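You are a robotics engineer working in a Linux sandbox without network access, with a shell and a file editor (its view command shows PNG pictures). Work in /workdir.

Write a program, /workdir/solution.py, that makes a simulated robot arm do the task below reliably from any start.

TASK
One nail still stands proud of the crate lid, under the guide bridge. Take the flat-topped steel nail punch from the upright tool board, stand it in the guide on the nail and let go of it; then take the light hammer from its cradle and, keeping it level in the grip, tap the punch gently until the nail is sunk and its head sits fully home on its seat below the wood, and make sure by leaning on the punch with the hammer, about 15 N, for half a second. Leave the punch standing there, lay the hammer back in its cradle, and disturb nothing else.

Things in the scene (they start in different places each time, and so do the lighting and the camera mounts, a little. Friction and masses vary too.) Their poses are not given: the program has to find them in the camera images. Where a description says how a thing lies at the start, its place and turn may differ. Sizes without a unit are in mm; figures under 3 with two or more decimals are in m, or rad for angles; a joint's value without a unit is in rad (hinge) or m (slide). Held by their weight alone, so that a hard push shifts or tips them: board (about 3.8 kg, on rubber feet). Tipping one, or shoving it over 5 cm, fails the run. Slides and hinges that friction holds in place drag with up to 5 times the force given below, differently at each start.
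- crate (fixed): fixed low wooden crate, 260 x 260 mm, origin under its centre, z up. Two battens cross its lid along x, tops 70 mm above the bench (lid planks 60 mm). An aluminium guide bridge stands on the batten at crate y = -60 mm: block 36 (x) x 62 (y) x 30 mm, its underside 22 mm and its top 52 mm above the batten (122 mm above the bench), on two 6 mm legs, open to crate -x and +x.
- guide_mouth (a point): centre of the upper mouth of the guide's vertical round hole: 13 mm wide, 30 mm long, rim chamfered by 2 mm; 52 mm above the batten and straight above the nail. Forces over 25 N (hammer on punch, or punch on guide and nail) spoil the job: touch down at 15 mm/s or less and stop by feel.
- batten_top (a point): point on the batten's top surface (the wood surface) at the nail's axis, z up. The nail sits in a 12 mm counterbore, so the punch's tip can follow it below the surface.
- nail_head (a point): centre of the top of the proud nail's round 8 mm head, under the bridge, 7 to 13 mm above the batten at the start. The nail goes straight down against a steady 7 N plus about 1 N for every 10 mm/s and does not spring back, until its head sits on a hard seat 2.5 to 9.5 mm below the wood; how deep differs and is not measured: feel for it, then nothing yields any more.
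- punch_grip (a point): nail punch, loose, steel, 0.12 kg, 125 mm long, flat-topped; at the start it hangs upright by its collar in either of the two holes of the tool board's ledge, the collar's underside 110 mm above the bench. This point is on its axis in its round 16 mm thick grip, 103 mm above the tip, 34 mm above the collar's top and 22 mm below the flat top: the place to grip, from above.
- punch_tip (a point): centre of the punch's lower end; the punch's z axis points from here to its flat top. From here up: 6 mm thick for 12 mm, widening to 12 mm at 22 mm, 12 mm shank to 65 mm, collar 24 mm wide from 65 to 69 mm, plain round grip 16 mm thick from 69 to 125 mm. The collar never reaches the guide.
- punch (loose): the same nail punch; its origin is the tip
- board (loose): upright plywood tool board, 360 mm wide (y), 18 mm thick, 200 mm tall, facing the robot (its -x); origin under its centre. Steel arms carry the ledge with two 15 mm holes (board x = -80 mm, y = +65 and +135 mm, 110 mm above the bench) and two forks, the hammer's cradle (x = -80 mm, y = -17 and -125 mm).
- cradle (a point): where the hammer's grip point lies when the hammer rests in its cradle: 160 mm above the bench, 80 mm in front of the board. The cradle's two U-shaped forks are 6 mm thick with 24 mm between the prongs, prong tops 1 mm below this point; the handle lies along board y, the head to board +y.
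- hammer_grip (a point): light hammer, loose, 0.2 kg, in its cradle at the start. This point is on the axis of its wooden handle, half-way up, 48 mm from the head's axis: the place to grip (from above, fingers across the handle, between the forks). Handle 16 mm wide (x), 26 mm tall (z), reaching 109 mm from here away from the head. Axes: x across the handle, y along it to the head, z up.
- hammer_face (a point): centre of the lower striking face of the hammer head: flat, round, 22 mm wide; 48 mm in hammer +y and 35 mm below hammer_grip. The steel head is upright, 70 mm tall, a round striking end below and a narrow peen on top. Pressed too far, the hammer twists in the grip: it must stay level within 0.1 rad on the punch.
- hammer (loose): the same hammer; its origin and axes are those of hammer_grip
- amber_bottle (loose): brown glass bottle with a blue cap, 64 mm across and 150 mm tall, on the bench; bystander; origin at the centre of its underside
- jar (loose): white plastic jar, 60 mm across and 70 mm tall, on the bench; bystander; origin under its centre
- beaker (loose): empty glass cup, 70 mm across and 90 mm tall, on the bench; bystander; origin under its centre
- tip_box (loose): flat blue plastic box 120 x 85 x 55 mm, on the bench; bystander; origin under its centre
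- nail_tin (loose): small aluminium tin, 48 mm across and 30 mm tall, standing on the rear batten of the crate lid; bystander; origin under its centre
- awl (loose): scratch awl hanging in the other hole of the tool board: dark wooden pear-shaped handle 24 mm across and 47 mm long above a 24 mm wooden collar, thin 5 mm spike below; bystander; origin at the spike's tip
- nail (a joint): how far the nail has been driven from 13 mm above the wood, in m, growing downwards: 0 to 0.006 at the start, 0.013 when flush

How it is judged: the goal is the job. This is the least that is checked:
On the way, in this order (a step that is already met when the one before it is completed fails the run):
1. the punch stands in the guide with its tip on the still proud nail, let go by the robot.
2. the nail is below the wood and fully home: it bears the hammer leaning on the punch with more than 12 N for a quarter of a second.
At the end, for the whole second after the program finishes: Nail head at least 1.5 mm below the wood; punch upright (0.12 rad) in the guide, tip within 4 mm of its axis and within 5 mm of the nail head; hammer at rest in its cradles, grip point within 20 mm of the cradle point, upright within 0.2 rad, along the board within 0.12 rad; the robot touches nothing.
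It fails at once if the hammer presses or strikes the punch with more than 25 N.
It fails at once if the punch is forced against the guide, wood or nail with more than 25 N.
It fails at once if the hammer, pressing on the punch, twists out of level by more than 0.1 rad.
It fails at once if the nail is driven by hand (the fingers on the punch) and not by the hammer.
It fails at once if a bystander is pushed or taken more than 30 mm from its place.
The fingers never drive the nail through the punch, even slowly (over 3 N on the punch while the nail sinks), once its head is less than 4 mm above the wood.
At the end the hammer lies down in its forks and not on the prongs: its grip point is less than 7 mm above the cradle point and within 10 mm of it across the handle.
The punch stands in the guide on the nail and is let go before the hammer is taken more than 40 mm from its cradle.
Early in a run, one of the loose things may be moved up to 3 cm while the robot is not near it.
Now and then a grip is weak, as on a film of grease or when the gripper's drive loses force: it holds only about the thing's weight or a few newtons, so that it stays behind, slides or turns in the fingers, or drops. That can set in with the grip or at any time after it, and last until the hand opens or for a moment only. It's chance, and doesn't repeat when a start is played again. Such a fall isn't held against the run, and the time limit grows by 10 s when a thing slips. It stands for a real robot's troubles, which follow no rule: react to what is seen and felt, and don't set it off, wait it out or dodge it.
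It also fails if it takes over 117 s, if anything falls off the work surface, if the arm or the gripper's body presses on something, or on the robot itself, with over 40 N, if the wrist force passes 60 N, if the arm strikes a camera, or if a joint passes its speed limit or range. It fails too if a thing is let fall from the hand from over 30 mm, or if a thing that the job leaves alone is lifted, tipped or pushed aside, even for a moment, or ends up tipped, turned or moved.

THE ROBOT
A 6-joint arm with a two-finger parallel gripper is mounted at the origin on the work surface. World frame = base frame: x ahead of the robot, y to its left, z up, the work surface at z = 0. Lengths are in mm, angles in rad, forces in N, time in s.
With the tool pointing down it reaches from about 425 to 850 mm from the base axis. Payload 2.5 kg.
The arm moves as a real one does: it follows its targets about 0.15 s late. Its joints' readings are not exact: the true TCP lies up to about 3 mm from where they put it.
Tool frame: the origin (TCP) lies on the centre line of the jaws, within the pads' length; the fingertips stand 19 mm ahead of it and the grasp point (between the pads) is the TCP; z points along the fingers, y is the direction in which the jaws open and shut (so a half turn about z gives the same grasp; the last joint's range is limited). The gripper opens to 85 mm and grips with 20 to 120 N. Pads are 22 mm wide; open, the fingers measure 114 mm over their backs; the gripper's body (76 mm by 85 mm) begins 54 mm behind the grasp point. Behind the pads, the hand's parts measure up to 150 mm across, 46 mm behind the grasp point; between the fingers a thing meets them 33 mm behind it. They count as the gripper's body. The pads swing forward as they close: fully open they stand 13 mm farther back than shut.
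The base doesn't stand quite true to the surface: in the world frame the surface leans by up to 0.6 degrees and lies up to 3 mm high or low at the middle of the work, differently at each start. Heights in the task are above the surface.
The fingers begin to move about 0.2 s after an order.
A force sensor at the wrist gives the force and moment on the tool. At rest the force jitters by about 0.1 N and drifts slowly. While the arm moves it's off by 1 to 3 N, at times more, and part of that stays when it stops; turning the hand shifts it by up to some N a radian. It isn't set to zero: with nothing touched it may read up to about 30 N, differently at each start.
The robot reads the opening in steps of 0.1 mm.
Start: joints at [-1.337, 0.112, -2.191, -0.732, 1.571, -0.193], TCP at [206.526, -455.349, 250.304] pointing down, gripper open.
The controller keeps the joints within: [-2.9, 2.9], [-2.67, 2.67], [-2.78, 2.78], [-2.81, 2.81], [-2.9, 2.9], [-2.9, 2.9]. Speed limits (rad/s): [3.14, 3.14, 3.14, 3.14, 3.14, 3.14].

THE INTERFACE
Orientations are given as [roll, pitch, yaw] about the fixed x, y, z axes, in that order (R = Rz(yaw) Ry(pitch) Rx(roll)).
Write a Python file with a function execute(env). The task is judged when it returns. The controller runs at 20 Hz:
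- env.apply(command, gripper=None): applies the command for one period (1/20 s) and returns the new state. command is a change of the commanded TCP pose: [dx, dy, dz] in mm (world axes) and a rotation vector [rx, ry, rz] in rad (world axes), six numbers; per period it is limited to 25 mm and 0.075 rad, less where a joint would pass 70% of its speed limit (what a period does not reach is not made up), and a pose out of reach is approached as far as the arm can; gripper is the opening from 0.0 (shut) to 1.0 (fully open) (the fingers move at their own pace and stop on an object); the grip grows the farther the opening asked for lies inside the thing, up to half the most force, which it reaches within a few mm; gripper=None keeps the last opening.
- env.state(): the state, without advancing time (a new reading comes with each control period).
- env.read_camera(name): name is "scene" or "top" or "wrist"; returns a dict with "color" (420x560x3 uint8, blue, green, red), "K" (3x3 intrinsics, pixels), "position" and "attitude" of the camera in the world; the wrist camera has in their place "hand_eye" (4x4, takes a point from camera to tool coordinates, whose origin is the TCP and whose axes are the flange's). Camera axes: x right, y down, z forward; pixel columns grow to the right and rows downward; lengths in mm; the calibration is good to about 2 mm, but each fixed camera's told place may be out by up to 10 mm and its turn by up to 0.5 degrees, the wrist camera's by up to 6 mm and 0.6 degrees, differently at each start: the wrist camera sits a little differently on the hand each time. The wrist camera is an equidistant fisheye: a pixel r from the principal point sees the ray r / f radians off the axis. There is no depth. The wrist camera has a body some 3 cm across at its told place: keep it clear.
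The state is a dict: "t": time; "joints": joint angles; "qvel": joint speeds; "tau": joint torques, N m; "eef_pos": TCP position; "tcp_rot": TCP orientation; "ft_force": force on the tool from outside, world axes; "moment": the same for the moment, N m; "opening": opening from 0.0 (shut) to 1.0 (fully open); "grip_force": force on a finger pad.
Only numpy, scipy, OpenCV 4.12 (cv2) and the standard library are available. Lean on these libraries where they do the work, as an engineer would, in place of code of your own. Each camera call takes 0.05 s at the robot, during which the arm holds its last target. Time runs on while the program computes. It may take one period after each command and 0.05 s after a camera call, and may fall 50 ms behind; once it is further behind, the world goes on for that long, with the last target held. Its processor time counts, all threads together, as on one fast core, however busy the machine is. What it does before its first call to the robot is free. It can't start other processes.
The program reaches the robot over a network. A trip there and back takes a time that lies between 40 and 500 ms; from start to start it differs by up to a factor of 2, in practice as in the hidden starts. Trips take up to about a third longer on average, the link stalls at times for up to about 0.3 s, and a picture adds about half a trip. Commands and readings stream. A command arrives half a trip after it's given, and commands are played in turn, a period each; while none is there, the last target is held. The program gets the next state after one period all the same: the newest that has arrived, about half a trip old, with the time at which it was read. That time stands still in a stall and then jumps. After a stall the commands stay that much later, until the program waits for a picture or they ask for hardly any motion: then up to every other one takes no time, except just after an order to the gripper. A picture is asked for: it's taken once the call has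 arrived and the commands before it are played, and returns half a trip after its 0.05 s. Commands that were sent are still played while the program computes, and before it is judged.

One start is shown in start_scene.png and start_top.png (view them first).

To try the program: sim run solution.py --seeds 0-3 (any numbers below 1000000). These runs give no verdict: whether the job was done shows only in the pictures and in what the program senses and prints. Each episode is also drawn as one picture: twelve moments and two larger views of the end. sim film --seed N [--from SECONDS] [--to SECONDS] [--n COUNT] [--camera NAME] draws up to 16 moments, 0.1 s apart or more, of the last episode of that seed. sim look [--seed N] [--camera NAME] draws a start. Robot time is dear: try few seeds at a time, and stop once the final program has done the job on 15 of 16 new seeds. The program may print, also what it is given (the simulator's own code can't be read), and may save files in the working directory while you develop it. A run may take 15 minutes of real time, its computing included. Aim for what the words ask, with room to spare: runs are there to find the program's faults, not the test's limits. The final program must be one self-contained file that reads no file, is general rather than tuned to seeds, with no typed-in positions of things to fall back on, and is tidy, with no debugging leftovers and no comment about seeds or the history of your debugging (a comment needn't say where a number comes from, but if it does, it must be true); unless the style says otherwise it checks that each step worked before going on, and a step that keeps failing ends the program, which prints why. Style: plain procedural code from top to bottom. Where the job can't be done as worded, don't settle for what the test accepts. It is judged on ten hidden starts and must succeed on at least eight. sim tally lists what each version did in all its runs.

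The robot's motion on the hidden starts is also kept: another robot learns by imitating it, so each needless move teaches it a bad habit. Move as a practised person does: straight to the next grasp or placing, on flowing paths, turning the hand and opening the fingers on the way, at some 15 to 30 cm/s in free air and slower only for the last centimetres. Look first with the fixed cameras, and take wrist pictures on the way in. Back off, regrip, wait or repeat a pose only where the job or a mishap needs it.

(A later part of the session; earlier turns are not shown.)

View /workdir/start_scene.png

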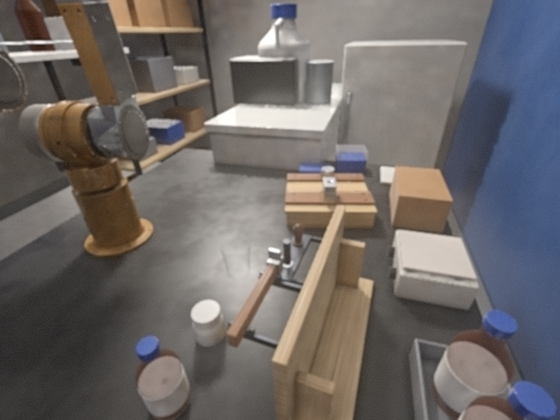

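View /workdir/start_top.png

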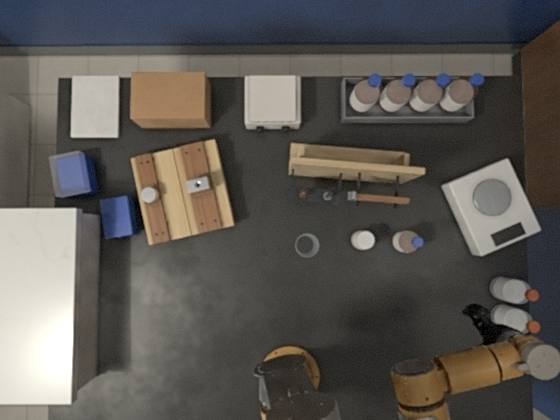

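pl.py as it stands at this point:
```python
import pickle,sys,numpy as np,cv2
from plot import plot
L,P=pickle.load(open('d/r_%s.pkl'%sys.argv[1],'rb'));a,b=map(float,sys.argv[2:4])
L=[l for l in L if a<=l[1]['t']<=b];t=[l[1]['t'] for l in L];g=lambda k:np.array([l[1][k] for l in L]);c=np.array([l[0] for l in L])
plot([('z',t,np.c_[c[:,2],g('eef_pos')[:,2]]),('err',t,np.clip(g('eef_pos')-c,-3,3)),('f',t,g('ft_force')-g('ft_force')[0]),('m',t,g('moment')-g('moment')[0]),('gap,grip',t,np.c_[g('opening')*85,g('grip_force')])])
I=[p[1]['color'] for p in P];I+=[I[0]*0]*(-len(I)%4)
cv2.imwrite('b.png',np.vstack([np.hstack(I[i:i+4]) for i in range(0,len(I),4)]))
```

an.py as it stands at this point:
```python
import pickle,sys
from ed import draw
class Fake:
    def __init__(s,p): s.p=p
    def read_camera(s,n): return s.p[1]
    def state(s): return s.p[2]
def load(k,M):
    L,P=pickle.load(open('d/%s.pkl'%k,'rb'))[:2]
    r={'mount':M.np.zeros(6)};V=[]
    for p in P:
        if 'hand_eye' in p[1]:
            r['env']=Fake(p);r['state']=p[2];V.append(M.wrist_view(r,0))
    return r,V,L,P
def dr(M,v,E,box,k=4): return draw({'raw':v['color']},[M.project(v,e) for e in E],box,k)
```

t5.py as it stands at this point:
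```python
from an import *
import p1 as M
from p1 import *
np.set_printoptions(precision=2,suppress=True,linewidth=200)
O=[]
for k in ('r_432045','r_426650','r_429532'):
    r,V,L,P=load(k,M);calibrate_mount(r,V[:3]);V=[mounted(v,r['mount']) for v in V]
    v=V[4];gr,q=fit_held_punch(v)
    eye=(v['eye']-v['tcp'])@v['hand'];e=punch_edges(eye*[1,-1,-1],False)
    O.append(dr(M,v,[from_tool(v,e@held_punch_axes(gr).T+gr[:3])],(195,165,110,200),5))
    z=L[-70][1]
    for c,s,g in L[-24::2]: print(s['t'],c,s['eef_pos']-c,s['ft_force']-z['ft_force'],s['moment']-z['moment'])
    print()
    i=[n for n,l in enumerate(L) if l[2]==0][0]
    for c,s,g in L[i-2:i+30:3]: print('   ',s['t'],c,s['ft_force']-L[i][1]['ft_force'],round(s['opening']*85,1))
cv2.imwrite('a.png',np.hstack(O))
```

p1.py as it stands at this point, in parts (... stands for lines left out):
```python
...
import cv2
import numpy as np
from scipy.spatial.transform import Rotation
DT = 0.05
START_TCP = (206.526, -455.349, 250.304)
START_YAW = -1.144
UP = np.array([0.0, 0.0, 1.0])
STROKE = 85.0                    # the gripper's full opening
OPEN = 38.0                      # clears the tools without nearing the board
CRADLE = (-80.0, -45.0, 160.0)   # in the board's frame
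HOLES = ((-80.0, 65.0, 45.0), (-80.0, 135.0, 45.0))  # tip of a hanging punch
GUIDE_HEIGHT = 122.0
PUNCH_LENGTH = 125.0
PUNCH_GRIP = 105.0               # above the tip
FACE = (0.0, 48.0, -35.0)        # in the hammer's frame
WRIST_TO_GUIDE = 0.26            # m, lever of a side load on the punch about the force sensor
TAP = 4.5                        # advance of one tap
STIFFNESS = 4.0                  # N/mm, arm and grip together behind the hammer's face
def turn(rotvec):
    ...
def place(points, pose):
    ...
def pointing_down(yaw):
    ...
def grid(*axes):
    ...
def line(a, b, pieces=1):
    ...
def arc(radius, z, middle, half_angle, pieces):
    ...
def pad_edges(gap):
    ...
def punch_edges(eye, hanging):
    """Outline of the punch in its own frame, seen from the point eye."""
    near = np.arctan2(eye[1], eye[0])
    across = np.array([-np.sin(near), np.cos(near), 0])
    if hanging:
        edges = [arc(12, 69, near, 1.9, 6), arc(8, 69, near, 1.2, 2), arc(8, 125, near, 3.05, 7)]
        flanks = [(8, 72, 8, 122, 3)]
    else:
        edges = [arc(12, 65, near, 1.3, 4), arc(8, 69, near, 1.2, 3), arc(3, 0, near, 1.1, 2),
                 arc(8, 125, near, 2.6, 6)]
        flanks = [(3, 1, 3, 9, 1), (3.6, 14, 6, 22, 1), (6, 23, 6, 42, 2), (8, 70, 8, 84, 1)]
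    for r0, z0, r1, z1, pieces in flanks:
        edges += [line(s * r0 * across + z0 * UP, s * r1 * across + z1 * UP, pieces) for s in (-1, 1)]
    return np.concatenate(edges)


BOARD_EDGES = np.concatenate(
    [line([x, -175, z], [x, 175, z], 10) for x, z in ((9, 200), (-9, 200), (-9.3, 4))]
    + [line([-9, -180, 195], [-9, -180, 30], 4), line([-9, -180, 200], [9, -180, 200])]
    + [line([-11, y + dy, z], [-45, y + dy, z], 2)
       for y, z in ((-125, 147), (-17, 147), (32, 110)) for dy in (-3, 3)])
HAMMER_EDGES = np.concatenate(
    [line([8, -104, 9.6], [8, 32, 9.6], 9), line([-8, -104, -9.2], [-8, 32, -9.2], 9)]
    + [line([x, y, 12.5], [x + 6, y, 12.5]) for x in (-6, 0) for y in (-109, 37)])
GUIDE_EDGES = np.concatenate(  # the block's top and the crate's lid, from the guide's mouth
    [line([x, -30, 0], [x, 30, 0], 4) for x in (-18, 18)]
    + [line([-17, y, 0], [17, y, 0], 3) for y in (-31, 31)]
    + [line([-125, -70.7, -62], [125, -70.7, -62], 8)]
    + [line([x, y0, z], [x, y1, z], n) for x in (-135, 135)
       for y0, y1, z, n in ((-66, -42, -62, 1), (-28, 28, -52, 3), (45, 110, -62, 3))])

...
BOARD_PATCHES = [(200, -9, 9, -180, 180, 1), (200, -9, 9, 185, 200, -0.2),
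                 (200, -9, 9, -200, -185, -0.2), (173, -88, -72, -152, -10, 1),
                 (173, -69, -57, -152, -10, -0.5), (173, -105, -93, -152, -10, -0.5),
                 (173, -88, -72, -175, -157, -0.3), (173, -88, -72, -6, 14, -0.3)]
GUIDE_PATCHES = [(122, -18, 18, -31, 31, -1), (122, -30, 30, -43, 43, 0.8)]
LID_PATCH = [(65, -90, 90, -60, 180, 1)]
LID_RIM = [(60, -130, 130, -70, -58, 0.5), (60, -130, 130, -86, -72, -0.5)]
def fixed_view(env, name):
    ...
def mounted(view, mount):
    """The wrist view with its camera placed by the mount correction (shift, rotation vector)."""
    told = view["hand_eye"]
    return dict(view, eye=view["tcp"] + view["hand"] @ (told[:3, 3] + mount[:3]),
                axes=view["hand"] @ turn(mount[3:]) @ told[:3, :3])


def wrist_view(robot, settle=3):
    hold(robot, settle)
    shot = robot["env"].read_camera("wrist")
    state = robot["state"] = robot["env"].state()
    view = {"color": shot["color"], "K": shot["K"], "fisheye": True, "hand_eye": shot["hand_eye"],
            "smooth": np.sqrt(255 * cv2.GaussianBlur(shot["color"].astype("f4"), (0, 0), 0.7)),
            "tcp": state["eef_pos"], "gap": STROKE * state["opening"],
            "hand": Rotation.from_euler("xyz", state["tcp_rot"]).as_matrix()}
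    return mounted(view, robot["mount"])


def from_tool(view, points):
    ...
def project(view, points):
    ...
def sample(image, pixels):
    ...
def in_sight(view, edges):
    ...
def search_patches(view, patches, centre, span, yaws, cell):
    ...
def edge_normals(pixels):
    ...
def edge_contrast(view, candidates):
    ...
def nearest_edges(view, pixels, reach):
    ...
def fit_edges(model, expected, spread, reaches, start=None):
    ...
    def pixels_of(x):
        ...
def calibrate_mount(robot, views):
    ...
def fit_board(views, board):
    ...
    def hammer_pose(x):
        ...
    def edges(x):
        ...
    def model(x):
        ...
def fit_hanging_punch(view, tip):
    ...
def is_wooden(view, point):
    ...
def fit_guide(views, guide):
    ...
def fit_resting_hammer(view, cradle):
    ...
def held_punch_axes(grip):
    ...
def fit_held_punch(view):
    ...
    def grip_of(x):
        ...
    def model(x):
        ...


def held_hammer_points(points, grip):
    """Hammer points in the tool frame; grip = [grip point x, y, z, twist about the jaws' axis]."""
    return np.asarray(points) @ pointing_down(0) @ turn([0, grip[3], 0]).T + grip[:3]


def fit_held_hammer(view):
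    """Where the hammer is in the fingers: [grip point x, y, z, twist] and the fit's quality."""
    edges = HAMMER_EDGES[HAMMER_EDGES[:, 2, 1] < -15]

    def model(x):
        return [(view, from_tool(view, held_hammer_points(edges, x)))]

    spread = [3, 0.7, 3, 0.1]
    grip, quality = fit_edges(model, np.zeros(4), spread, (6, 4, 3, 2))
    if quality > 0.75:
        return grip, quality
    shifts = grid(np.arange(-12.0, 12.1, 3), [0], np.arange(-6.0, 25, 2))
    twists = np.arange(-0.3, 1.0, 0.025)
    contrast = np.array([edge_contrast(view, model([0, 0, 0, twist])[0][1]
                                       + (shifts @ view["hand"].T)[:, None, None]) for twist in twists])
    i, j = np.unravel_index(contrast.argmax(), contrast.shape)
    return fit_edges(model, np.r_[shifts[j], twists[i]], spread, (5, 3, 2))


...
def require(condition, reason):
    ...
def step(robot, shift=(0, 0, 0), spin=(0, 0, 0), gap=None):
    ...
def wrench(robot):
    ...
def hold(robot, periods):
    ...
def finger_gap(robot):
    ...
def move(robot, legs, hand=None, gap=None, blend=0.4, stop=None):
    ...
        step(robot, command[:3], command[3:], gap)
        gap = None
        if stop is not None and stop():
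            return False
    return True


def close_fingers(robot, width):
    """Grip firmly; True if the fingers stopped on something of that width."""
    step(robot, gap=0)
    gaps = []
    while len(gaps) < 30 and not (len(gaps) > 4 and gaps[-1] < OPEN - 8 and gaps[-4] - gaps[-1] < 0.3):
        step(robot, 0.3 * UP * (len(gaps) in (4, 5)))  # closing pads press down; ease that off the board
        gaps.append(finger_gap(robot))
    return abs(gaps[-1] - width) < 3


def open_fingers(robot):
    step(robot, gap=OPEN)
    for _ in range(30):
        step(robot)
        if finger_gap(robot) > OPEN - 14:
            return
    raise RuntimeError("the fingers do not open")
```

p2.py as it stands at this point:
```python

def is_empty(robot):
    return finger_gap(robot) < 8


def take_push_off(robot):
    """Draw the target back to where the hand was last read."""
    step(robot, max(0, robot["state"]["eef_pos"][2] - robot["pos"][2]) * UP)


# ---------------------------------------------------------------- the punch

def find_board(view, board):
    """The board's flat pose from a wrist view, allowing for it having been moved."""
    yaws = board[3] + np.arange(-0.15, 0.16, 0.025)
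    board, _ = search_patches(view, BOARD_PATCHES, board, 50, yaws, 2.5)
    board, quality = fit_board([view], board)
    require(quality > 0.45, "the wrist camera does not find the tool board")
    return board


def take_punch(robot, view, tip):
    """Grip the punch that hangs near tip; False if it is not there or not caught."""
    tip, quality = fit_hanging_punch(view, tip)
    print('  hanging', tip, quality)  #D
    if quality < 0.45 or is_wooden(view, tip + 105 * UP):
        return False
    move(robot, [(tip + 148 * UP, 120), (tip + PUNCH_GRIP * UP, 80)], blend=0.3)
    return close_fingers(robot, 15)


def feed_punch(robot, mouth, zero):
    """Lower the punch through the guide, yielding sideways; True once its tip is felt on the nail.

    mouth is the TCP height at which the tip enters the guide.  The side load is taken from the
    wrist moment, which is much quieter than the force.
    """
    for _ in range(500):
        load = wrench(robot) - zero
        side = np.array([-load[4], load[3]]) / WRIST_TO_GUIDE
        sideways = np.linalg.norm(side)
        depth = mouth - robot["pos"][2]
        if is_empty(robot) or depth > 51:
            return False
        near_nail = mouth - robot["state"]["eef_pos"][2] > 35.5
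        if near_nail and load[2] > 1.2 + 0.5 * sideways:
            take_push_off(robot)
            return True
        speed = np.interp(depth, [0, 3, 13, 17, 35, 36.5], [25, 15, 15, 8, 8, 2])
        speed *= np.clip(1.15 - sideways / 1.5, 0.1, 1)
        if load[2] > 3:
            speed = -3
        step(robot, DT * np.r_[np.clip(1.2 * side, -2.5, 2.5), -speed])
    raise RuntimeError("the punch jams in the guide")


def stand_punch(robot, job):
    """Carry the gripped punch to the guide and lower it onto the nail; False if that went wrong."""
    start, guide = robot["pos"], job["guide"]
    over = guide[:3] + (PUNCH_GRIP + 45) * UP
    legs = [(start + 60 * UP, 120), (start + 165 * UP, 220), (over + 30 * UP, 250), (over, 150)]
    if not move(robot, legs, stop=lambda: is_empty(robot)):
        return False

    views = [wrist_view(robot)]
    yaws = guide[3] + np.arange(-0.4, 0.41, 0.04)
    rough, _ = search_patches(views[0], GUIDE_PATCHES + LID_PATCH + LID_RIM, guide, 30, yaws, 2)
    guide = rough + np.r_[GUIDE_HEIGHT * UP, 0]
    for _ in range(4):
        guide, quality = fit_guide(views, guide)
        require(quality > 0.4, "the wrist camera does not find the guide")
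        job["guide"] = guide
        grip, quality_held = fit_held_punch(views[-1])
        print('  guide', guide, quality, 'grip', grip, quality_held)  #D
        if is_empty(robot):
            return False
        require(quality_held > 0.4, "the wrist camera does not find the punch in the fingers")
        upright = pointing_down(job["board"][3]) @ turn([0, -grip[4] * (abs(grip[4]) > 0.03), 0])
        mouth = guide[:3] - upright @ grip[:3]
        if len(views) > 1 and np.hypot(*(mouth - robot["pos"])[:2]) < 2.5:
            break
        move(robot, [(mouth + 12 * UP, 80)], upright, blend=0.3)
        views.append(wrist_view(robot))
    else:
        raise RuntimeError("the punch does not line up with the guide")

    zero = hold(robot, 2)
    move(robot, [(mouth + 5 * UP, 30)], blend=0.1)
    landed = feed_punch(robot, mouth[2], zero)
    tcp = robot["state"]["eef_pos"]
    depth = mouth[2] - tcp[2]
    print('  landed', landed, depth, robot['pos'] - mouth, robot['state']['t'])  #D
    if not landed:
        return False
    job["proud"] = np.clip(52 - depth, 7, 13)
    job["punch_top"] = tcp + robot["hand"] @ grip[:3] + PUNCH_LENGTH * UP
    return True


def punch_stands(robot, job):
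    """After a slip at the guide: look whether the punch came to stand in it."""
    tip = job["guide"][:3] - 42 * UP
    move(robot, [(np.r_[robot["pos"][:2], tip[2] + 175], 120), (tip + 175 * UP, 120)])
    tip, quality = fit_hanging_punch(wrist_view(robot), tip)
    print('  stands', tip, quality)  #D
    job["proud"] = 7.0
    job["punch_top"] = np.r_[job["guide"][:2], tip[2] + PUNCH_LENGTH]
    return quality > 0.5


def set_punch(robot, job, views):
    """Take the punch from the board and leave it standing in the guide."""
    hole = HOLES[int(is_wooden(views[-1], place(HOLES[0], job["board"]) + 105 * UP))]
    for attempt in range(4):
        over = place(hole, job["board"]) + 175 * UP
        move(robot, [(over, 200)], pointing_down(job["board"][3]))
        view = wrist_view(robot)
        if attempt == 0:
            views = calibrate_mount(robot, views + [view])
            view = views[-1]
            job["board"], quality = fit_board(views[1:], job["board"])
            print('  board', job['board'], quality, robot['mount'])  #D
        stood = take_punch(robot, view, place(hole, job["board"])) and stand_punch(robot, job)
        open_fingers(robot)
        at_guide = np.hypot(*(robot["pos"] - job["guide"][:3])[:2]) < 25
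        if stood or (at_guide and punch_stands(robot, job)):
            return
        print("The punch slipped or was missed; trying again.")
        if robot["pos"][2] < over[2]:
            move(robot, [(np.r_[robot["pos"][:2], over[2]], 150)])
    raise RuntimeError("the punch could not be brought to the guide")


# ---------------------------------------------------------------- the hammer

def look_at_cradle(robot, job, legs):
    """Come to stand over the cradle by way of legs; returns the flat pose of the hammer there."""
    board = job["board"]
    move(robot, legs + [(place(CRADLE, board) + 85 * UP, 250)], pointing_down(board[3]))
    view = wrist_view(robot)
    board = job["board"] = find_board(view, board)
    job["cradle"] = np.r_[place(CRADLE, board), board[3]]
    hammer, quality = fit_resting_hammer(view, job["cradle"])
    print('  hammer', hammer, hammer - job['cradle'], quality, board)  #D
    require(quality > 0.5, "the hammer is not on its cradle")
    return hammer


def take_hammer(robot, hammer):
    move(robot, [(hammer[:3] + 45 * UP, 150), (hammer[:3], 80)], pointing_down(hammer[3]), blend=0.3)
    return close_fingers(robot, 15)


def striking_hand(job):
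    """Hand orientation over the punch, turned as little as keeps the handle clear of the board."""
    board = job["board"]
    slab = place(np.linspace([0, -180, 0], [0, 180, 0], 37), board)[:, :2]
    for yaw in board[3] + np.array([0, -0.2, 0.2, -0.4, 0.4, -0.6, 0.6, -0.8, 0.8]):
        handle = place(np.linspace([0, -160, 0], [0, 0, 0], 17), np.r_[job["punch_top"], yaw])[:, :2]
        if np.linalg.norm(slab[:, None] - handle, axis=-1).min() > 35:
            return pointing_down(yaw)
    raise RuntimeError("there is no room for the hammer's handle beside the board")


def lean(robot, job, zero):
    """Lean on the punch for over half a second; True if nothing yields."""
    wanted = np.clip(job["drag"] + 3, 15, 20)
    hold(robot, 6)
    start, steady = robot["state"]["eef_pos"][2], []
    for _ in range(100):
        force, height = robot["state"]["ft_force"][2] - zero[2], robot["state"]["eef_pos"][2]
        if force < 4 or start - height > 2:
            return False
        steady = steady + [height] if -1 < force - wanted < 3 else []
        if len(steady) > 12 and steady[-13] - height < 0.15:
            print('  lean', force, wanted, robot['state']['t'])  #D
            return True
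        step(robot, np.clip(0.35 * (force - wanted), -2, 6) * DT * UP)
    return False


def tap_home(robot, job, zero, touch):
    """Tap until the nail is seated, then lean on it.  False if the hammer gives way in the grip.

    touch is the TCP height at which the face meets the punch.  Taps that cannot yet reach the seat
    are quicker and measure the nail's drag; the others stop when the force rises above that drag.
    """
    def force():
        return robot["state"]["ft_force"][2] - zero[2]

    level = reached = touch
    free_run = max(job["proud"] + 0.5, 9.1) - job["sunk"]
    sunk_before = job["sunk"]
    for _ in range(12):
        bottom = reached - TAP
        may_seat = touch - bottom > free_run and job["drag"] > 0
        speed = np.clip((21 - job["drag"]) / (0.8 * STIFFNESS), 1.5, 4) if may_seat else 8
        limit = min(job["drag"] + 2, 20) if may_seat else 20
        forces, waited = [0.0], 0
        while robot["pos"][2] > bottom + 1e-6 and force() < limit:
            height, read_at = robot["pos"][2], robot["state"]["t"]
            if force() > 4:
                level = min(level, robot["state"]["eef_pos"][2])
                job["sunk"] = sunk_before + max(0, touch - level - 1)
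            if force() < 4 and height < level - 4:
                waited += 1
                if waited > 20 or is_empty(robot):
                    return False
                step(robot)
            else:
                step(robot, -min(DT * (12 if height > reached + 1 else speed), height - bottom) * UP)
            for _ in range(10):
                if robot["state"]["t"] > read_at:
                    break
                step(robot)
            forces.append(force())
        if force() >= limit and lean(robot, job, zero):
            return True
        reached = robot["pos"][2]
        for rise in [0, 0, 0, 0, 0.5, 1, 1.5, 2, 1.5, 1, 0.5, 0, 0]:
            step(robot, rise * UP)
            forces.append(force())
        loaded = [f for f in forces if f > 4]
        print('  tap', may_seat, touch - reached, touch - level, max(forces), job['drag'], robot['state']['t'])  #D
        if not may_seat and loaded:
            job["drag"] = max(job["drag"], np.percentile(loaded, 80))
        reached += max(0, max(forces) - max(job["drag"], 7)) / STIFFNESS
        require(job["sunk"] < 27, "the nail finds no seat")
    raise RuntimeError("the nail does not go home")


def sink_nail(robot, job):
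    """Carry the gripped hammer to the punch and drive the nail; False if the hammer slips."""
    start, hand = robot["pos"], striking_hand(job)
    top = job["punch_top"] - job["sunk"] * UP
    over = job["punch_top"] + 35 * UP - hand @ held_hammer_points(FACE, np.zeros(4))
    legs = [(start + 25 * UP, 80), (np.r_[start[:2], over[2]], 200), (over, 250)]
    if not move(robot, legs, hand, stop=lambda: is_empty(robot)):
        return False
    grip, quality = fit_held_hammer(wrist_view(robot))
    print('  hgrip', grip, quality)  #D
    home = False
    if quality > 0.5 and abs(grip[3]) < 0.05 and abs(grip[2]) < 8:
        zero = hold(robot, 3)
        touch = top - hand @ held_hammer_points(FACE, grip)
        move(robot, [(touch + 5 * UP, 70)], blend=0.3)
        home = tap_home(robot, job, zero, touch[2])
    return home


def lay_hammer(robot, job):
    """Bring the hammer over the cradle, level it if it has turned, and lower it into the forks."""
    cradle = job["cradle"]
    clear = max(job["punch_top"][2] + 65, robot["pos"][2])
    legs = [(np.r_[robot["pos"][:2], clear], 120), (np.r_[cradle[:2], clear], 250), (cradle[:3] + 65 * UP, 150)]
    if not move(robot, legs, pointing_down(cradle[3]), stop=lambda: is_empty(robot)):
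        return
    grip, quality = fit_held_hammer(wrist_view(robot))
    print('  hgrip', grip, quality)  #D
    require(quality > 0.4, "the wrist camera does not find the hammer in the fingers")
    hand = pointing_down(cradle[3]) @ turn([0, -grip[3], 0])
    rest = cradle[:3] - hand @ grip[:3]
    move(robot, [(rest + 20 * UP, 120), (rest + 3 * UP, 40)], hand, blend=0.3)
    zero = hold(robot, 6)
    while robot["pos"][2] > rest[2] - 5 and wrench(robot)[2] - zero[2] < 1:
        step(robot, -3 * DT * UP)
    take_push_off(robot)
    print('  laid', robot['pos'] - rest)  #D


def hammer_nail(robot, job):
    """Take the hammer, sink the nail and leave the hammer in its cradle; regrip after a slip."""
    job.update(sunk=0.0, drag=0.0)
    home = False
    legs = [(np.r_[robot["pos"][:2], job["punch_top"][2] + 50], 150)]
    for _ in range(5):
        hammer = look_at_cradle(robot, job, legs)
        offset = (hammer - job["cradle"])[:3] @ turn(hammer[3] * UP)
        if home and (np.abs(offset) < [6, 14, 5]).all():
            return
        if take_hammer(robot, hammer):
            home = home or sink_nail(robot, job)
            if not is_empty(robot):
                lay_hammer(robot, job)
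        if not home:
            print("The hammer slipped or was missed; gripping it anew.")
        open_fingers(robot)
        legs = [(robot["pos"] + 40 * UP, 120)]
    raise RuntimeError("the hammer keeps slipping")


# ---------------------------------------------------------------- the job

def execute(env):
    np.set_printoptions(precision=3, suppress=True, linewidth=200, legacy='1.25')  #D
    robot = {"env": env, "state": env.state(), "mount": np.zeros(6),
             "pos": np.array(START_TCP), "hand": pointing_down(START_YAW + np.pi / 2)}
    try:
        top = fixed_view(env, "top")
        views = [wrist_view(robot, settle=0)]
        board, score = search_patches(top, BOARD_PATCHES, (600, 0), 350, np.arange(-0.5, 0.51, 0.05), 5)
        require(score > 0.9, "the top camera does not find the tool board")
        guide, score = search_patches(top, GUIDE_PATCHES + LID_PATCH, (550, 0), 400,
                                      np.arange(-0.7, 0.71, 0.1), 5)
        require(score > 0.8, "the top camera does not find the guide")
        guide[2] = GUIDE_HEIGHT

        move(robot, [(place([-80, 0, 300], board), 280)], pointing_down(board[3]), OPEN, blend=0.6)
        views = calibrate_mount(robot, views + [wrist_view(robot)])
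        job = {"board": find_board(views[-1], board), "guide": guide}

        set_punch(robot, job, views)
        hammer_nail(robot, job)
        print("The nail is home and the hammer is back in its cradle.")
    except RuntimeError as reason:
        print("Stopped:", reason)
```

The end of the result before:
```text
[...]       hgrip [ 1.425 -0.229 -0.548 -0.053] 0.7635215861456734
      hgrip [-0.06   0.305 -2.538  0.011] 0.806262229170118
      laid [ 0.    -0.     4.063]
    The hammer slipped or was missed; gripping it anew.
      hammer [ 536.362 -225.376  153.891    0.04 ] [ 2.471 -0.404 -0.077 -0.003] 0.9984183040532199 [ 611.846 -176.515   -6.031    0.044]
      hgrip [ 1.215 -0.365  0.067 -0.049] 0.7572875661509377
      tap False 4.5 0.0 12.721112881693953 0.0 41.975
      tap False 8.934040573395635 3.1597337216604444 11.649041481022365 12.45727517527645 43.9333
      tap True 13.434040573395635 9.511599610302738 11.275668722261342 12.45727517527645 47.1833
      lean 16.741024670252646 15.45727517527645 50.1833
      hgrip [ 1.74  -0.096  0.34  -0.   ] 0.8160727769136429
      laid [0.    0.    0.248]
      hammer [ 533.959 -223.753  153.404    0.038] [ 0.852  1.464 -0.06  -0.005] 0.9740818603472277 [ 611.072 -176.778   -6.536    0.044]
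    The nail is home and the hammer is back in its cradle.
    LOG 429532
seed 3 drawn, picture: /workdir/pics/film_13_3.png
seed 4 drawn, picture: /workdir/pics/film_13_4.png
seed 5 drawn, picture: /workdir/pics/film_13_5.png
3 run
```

```bash
cd /workdir; python3 pl.py 432045 12.5 52; cat > t5.py <<'E'
from an import *
import p1 as M
from p1 import *
np.set_printoptions(precision=3,suppress=True,linewidth=200)
O=[]
for k,ii in (('r_429532',(6,7,9,10)),('r_432045',(6,7)),('r_426650',(6,7))):
    r,V,L,P=load(k,M);calibrate_mount(r,V[:3]);V=[mounted(v,r['mount']) for v in V]
    for i in ii:
        v=V[i];gr,q=fit_held_hammer(v);print(gr,q)
        O.append(dr(M,v,[from_tool(v,held_hammer_points(HAMMER_EDGES,gr))],(190,20,85,350),3))
cv2.imwrite('b.png',np.hstack(O))
E
python3 t5.py
```

View /workdir/a.png

View /workdir/b.png

```text
[ 1.4   -0.22  -0.413 -0.05 ] 0.764125006539481
[-0.064  0.31  -2.514  0.012] 0.8054651192256382
[ 1.21  -0.368  0.037 -0.05 ] 0.7577500854219709
[ 1.733 -0.093  0.325 -0.   ] 0.8163822016545704
[ 1.202 -0.118  1.026  0.005] 0.8290245703288487
[-0.763  0.243 -2.189 -0.014] 0.9593737636293683
[ 0.101 -0.025  2.521  0.006] 0.8434670993259975
[-0.408  0.397 -0.647 -0.016] 0.9472980414118085
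```

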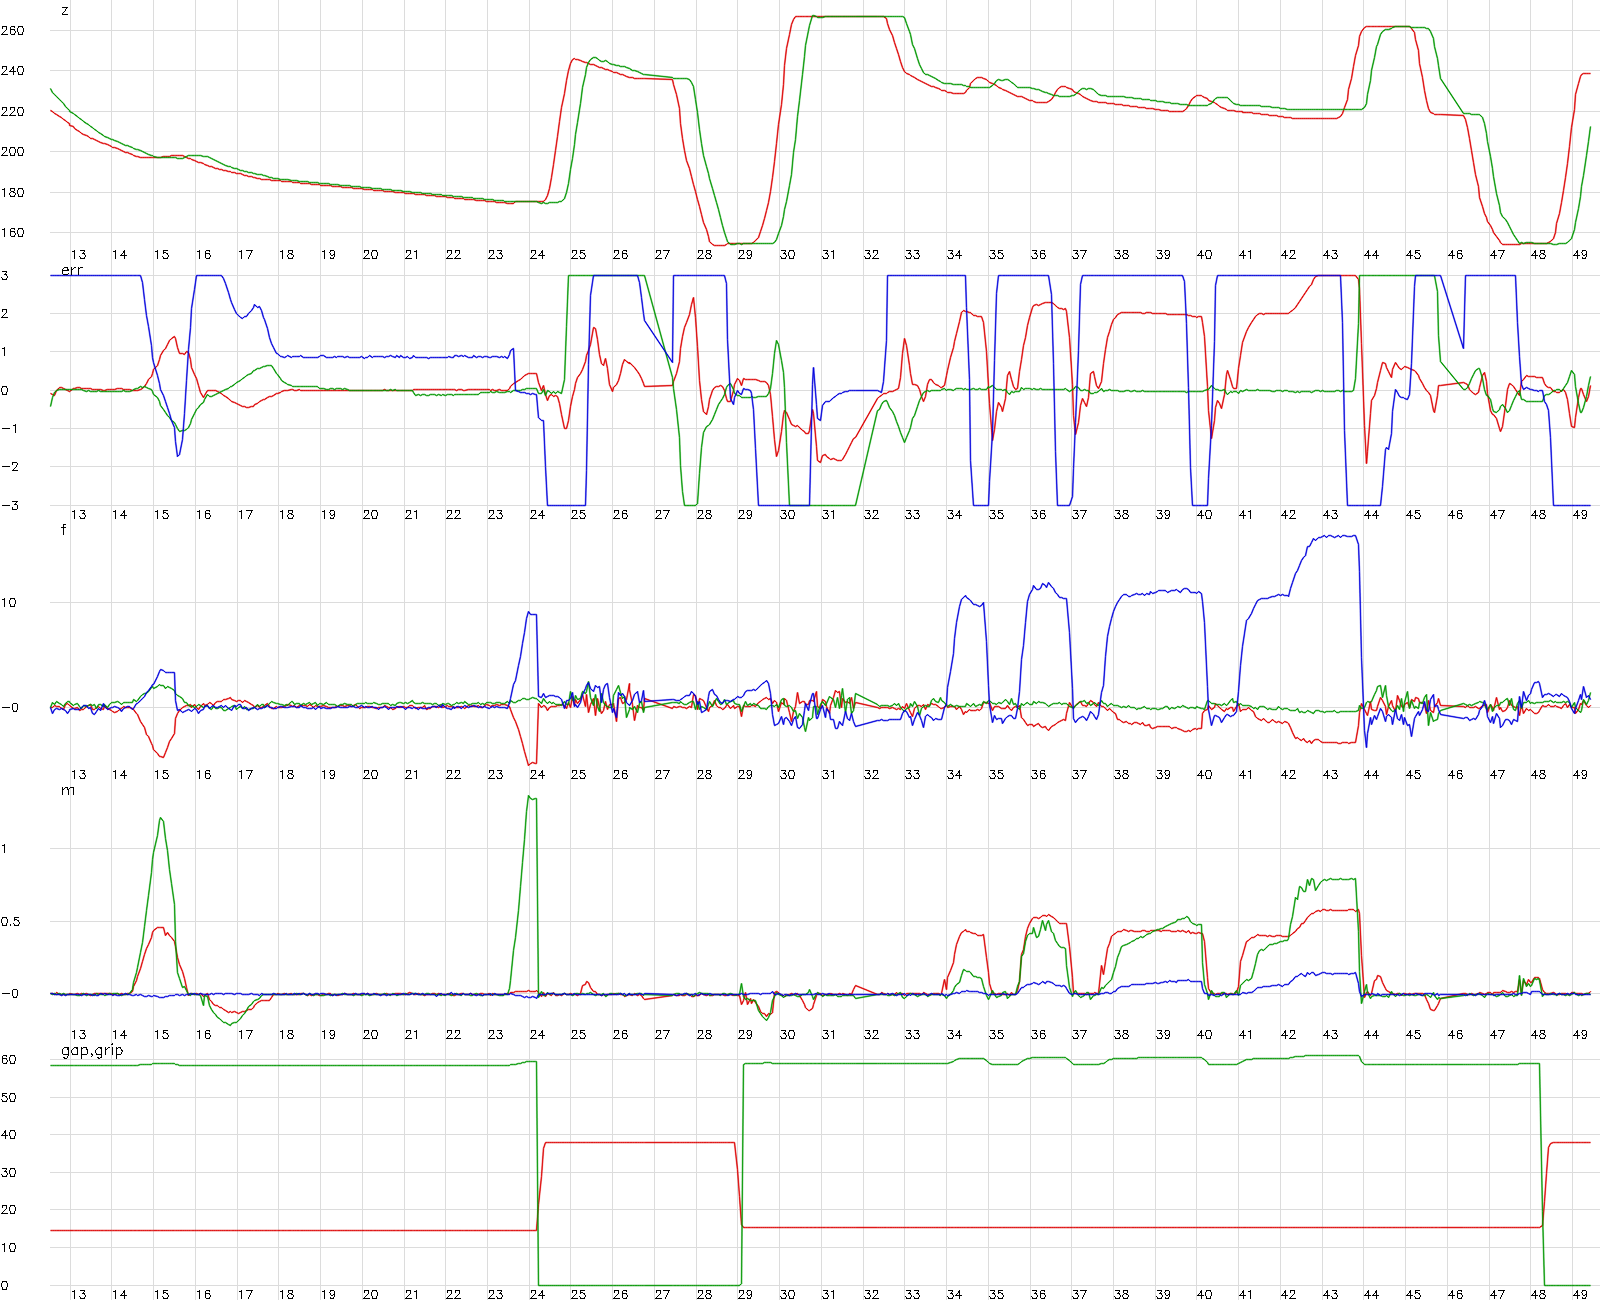

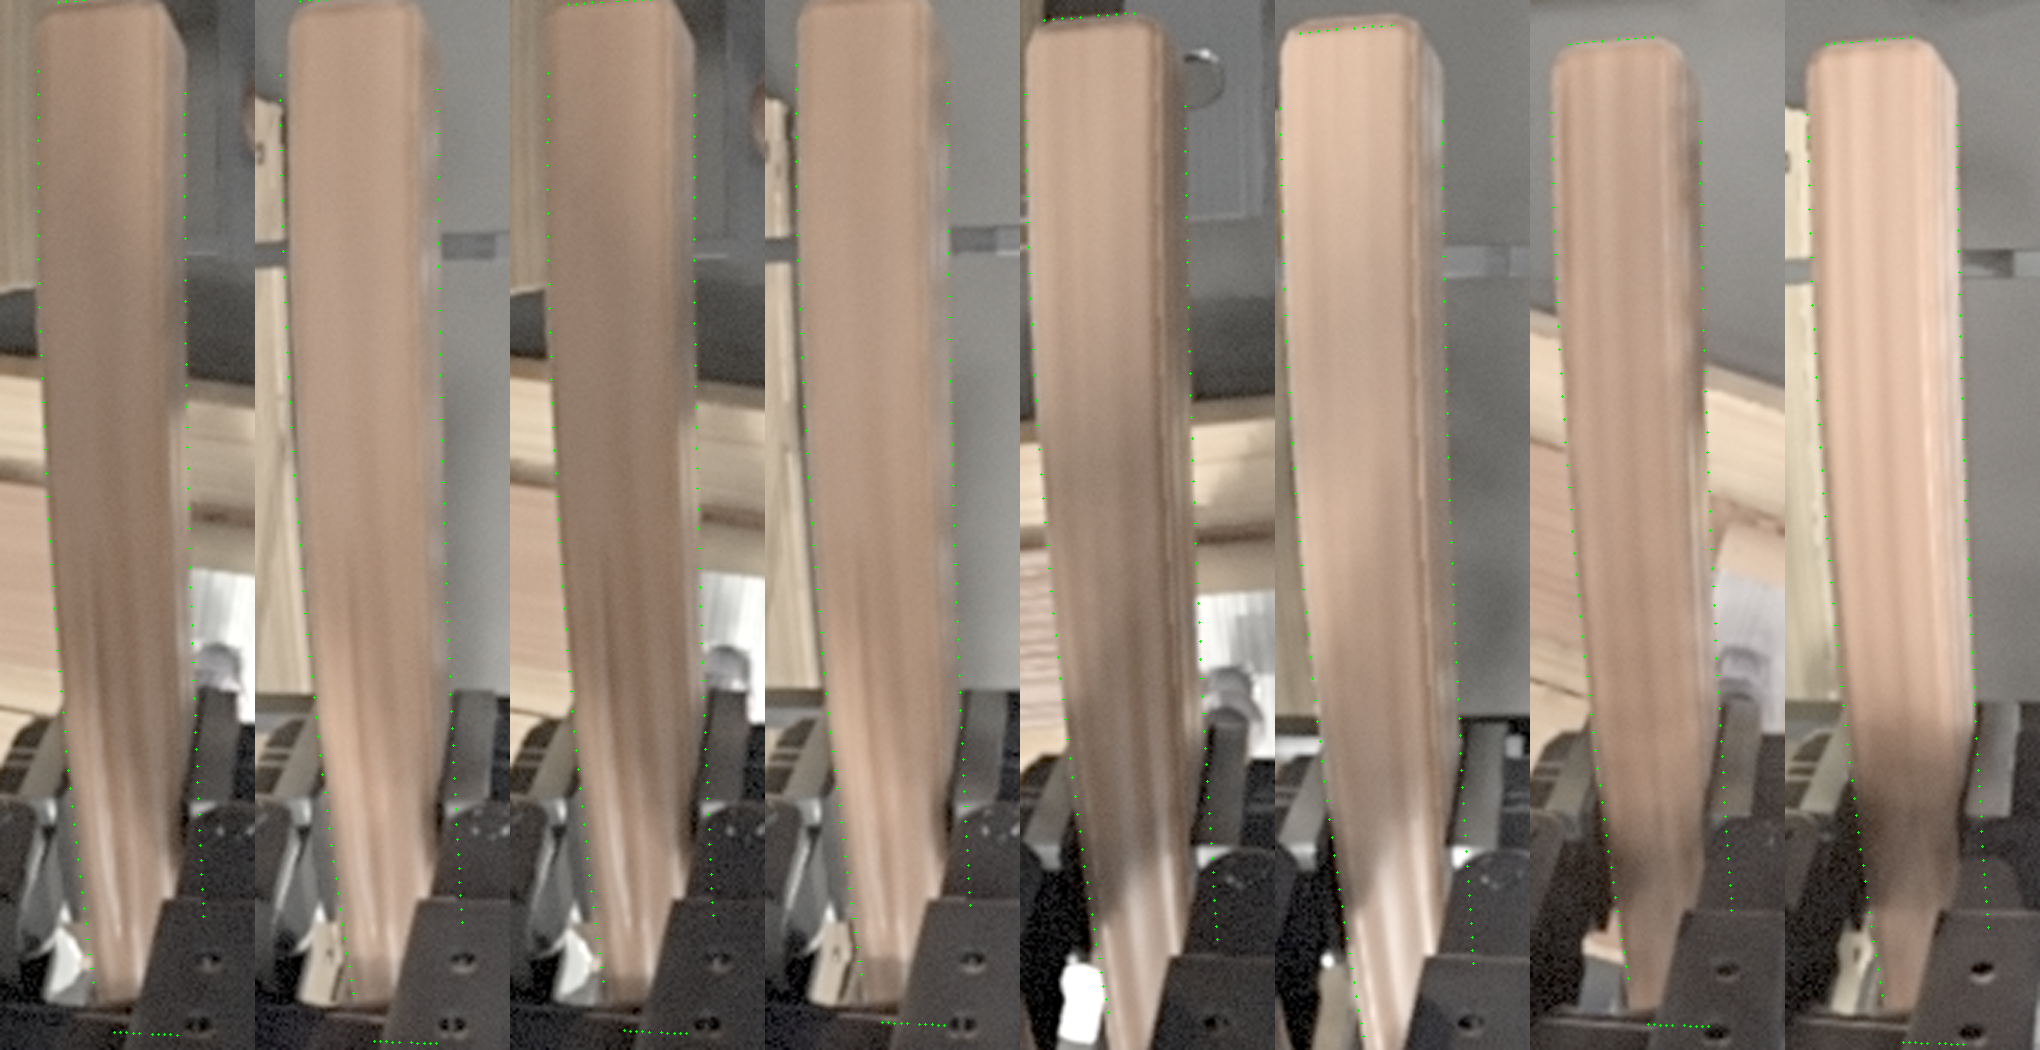

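```bash
cd /workdir; cat > e.py <<'E'
class F:
    def __init__(s,fn): s.fn=fn; s.s=open(fn).read()
    def rep(s,a,b):
        assert s.s.count(a)==1,(s.s.count(a),a)
        s.s=s.s.replace(a,b)
    def between(s,a,b,new):
        i=s.s.index(a);j=s.s.index(b,i);s.s=s.s[:i]+new+s.s[j:]
    def save(s): open(s.fn,'w').write(s.s)
E
python3 - <<'E'
from e import F
f=F('p1.py')
f.rep("line([-125, -70.7, -62], [125, -70.7, -62], 8)","line([-125, -70.7, -62], [125, -70.7, -62], 8)")
f.rep("for x in (-135, 135)","for x in (-136.4, 136.4)")
f.rep("def wrist_view(robot, settle=3):","def wrist_view(robot, settle=4):")
f.between("def fit_held_hammer","\n\n# ------",'''def outline_held_hammer(view):
    """The handle's far edge and tail in the hammer's frame, fitted to the picture of a fresh grip.

    Later pictures are compared with this, so that the errors of camera and shape cancel.
    """
    def edges(x):
        return place(HANDLE_OUTLINE, [x[0], x[1], 0, x[2]])

    def world(x):
        return from_tool(view, held_hammer_points(edges(x), np.zeros(4)))

    tries = grid(np.arange(-1.5, 1.6, 0.5), np.arange(-6, 6.1, 0.5), [0])
    start = tries[edge_contrast(view, np.stack([world(x) for x in tries])).argmax()]
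    return edges(fit_edges(lambda x: [(view, world(x))], start, [1, 2, 0.01], (4, 3, 2))[0])


def fit_held_hammer(view, outline):
    """How the hammer has moved in the fingers: [x, y, z, twist] and the quality of the fit."""
    def model(x):
        return [(view, from_tool(view, held_hammer_points(outline, x)))]

    spread = [2, 0.1, 2, 0.1]
    grip, quality = fit_edges(model, np.zeros(4), spread, (3, 2, 2))
    if quality > 0.6:
        return grip, quality
    shifts = grid(np.arange(-12.0, 12.1, 3), [0], np.arange(-4.0, 25, 2))
    twists = np.arange(-0.3, 1.0, 0.02)
    contrast = np.array([edge_contrast(view, model([0, 0, 0, twist])[0][1]
                                       + (shifts @ view["hand"].T)[:, None, None]) for twist in twists])
    i, j = np.unravel_index(contrast.argmax(), contrast.shape)
    return fit_edges(model, np.r_[shifts[j], twists[i]], spread, (5, 3, 2))
''')
f.rep("GUIDE_EDGES = np","HANDLE_OUTLINE = np.concatenate([line([8, -104, 9.6], [8, 8, 9.6], 14),\n                                 line([-5, -109, 12], [6, -109, 12], 3)])\nGUIDE_EDGES = np")
f.between("def close_fingers","def open_fingers",'''def close_fingers(robot):
    """Grip firmly; True if the fingers stopped on a tool."""
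    step(robot, gap=0)
    gaps = []
    while len(gaps) < 30 and not (len(gaps) > 4 and gaps[-1] < OPEN - 8 and gaps[-3] - gaps[-1] < 0.3):
        step(robot, 0.3 * UP * (len(gaps) in (4, 5)))  # closing pads press down: ease that off the board
        gaps.append(finger_gap(robot))
    return 12 < gaps[-1] < 18


''')
f.save()
f=F('p2.py')
f.s=f.s.replace("close_fingers(robot, 15)","close_fingers(robot)").replace("fit_held_hammer(wrist_view(robot))",'fit_held_hammer(wrist_view(robot), job["outline"])')
f.rep('''        if take_hammer(robot, hammer):
''','''        if take_hammer(robot, hammer):
            job["outline"] = outline_held_hammer(wrist_view(robot, settle=0))
''')
f.rep("[25, 15, 15, 8, 8, 2]","[25, 15, 15, 8, 8, 1.6]")
f.rep("[0, 3, 13, 17, 35, 36.5]","[0, 3, 13, 17, 35.5, 37]")
f.rep("load[2] > 1.2 + 0.5","load[2] > 0.9 + 0.5")
f.rep('min(job["drag"] + 2, 20)','min(job["drag"] + 1.4, 20)')
f.rep("quality < 0.45 or is_w","quality < 0.3 or is_w")
f.rep("[(over, 200)], pointing_down(job[\"board\"][3]))","[(over, 200)], pointing_down(job[\"board\"][3]), blend=0.5)")
f.rep("+ 85 * UP, 250)], pointing_down(board[3]))","+ 85 * UP, 250)], pointing_down(board[3]), blend=0.5)")
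f.rep("(rest + 3 * UP, 40)], hand, blend=0.3)\n    zero = hold(robot, 6)","(rest + 2.5 * UP, 40)], hand, blend=0.3)\n    hold(robot, 4)")
f.rep('''    grip, quality = fit_held_hammer(wrist_view(robot), job["outline"])
    print('  hgrip', grip, quality)  #D
    require''','''    grip, quality = fit_held_hammer(wrist_view(robot), job["outline"])
    zero = hold(robot, 0)
    print('  hgrip', grip, quality)  #D
    require''')
f.rep("wrench(robot)[2] - zero[2] < 1:","wrench(robot)[2] - zero[2] < 1.5:")
f.save()
E
cat p1.py p2.py wrap.py > dev.py; sim run dev.py --seeds 6-11
```

```text
seed 6: ran (38.5 s, 0.47 s of it while the program computed)
  peaks (forces smoothed over 0.04 s; joint_speed as a share of its limit): {'wrist_N': 5.6, 'joint_speed': 0.33}
  printed:
      board [ 542.38  -187.431   -2.208   -0.126] 0.7456350107302611 [-1.067 -2.275  7.831  0.     0.002  0.004]
      hanging [ 470.56  -111.096   42.785] 0.5784008843558175
      guide [520.471 124.243 120.358  -0.06 ] 0.90217729770776 grip [ -1.107  -0.667 107.632  -0.004   0.007] 0.6870484244823456
      guide [520.415 124.127 120.575  -0.06 ] 0.9148522470936631 grip [ -1.162  -0.724 107.613  -0.003   0.006] 0.6436022853851319
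    Stopped: the punch jams in the guide
    LOG 463754
seed 7: ran (53.15 s, 0.72 s of it while the program computed)
  peaks (forces smoothed over 0.04 s; joint_speed as a share of its limit): {'wrist_N': 14.89, 'joint_speed': 0.27}
  printed:
      board [ 649.968 -201.389   -4.115   -0.055] 0.7847364617718591 [-1.058  1.496  4.397 -0.001  0.004  0.008]
      hanging [ 573.553 -130.246   39.997] 0.7619047619047619
      guide [505.495 151.265 119.892  -0.132] 0.8787878787878788 grip [ -0.957  -0.283 105.759  -0.008   0.   ] 0.7525808763504028
      guide [505.436 151.128 119.807  -0.132] 0.875236021555387 grip [ -0.431  -0.248 104.289  -0.006   0.001] 0.7037788152694702
      landed True 43.70398027447325 [  0.113   0.717 -43.712] 21.4417
      hammer [ 566.375 -242.041  157.173   -0.056] [ 0.021 -0.131 -0.585  0.002] 0.9545454545454546 [ 648.826 -201.619   -2.243   -0.058]
      hgrip [0.184 0.004 0.469 0.001] 0.7602850689607508
      tap False 4.5 0.0 12.193677550871152 0.0 33.225
      tap False 8.915505103220141 2.809255342296325 12.2185003420916 11.855697963751759 35.1833
      tap True 13.349369703657288 9.537508482086338 11.772234999060268 11.953958743840227 38.3167
      tap True 17.84936970365729 13.89624012778907 14.573571986034166 11.953958743840227 41.4833
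      lean 16.616083192303076 15.0 43.7333
      hgrip [ 0.119  0.    -0.002 -0.005] 0.9316222036586088
      laid [0.    0.    0.172]
      hammer [ 567.856 -241.891  157.313   -0.064] [ 1.314  0.023 -0.531 -0.006] 0.8125406882979653 [ 649.014 -201.623   -2.156   -0.058]
    The nail is home and the hammer is back in its cradle.
    LOG 407160
seed 8: ran (55.33 s, 0.89 s of it while the program computed)
  peaks (forces smoothed over 0.04 s; joint_speed as a share of its limit): {'wrist_N': 14.11, 'joint_speed': 0.29}
  printed:
      board [ 650.064 -277.093   -4.646   -0.071] 0.692629733782136 [0.02  2.313 4.933 0.008 0.003 0.001]
      hanging [ 575.246 -204.815   39.878] 0.6168591096287682
      guide [576.374 139.731 117.198   0.147] 0.7575757575757576 grip [ -1.146  -0.711 105.477  -0.006  -0.001] 0.5448679864406586
      guide [576.243 139.95  117.424   0.146] 0.721825260104555 grip [ -2.378  -1.059 107.95    0.001   0.004] 0.6644964671134949
      landed True 43.01289654849151 [  0.647   4.049 -43.014] 21.7
      hammer [ 565.229 -315.301  158.989   -0.078] [-0.133  0.199  0.217 -0.003] 0.8181818181818182 [ 648.508 -276.62    -1.228   -0.075]
    The hammer slipped or was missed; gripping it anew.
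      hammer [ 564.76  -314.902  158.67    -0.085] [-0.396  0.616  0.335 -0.009] 0.8181818181818182 [ 648.354 -276.748   -1.665   -0.076]
      hgrip [ 0.324  0.002  0.16  -0.017] 0.8823529411764706
      tap False 4.5 0.0 12.80378673896237 0.0 38.5833
      tap False 8.966093191202049 2.527301827171442 12.863166685051844 12.66815950377056 40.6333
      tap True 13.41734139588172 9.374642172169189 12.276172245509393 12.66815950377056 43.9333
      lean 15.652380839661095 15.66815950377056 46.7833
      hgrip [-0.125 -0.003 -0.371  0.011] 0.9373201622682459
      laid [-0.     0.     2.096]
      hammer [ 565.936 -315.892  158.727   -0.078] [ 0.13  -0.383  0.117 -0.003] 0.7272727272727273 [ 648.93  -276.581   -1.39    -0.074]
    The nail is home and the hammer is back in its cradle.
    LOG 455640
seed 9: ran (51.89 s, 0.72 s of it while the program computed)
  peaks (forces smoothed over 0.04 s; joint_speed as a share of its limit): {'wrist_N': 14.19, 'joint_speed': 0.27}
  printed:
      board [ 612.118 -219.184   -2.625    0.004] 0.7311096845687121 [-1.259 -2.393  4.703  0.003  0.002  0.005]
      hanging [ 532.146 -151.964   41.673] 0.7565718037741525
      guide [527.285 190.757 115.628   0.14 ] 0.6176470588235294 grip [  0.274  -0.257 104.364  -0.004   0.007] 0.6257275307178497
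      guide [527.315 190.744 115.859   0.139] 0.6060606060606061 grip [  0.178   0.108 104.051  -0.007   0.008] 0.6764467287063599
      landed True 36.41937955087428 [  0.147   1.572 -36.407] 21.7167
      hammer [ 530.512 -263.876  160.129   -0.001] [-0.558  0.018  0.696 -0.005] 1.0 [ 610.903 -218.599   -0.568    0.004]
      hgrip [0.208 0.015 1.53  0.011] 0.8120979070663452
      tap False 4.5 0.0 11.922245411041748 0.0 33.9417
      tap False 8.911346066167226 2.6178319976226305 12.098773927015309 11.567629675710698 35.9417
      tap False 13.312883030670008 7.010747810053346 11.863683299235284 11.704921785026487 38.0917
      tap True 17.773192652117814 13.51077868507977 13.241729154015458 11.704921785026487 41.1917
      lean 15.672180310284348 15.0 43.3417
      hgrip [-0.142  0.01   1.077  0.039] 0.867757614921121
      laid [ 0.    -0.     3.341]
      hammer [ 531.836 -263.915  160.559    0.004] [ 0.666 -0.21   0.822 -0.   ] 1.0 [ 610.966 -218.344   -0.263    0.005]
    The nail is home and the hammer is back in its cradle.
    LOG 440851
seed 10: ran (51.62 s, 0.78 s of it while the program computed)
  peaks (forces smoothed over 0.04 s; joint_speed as a share of its limit): {'wrist_N': 14.44, 'joint_speed': 0.24}
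  printed:
      board [ 648.388 -249.619   -4.63     0.106] 0.7650935414073231 [ 2.733  3.251  0.829 -0.002  0.001  0.005]
      hanging [ 561.191 -190.856   39.56 ] 0.8571428571428571
      guide [484.838  91.93  119.61   -0.172] 0.8730465245969368 grip [ -1.115  -1.009 105.845  -0.      0.001] 0.682392030954361
      guide [484.906  91.847 119.465  -0.173] 0.9144401758006124 grip [ -0.534  -0.696 105.786  -0.002   0.006] 0.7008871626853943
      landed True 41.51023622882374 [ -0.14    1.754 -41.514] 20.3667
      hammer [ 571.998 -300.351  157.424    0.1  ] [ 0.01   2.221 -0.137 -0.003] 1.0 [ 646.917 -249.557   -2.44     0.103]
      hgrip [0.323 0.016 1.834 0.016] 0.8341850953943589
      tap False 4.5 0.0 12.580570047761363 0.0 31.6167
      tap False 8.92565954164948 3.428785859272267 12.565854274057013 12.283208214359288 33.625
      tap True 13.386747838544352 9.734662101568091 11.638429426500624 12.410207461636517 36.875
      tap True 17.886747838544352 14.122514524391875 11.18223218274193 12.410207461636517 40.1167
      lean 15.902124365613403 15.410207461636517 42.475
      hgrip [ 0.221  0.008  0.872 -0.006] 0.7048460718463448
      laid [-0.     0.    -0.191]
      hammer [ 573.674 -303.178  157.526    0.097] [ 1.666 -0.412 -0.248 -0.006] 0.9499944990331476 [ 646.97  -249.798   -2.226    0.103]
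    The nail is home and the hammer is back in its cradle.
    LOG 465197
seed 11: ran (38.55 s, 0.47 s of it while the program computed)
  peaks (forces smoothed over 0.04 s; joint_speed as a share of its limit): {'wrist_N': 19.48, 'joint_speed': 0.27}
  printed:
      board [ 669.842 -257.267   -5.516   -0.033] 0.7807659794996072 [ 3.817 -1.122  1.654  0.008  0.002  0.003]
      hanging [ 590.881 -187.906   39.258] 0.5869462277208056
      guide [567.795 148.489 115.036  -0.232] 0.7850060086039936 grip [ -0.23   -0.655 105.599  -0.002   0.004] 0.6809715521335602
      guide [567.796 148.479 115.058  -0.233] 0.7860719859600067 grip [ -0.674  -0.772 106.871  -0.003   0.004] 0.7364694535732269
    Stopped: the punch jams in the guide
    LOG 419136
seed 6 drawn, picture: /workdir/pics/film_19_6.png
seed 7 drawn, picture: /workdir/pics/film_19_7.png
seed 8 drawn, picture: /workdir/pics/film_19_8.png
seed 9 drawn, picture: /workdir/pics/film_19_9.png
seed 10 drawn, picture: /workdir/pics/film_19_10.png
seed 11 drawn, picture: /workdir/pics/film_19_11.png
6 run
```

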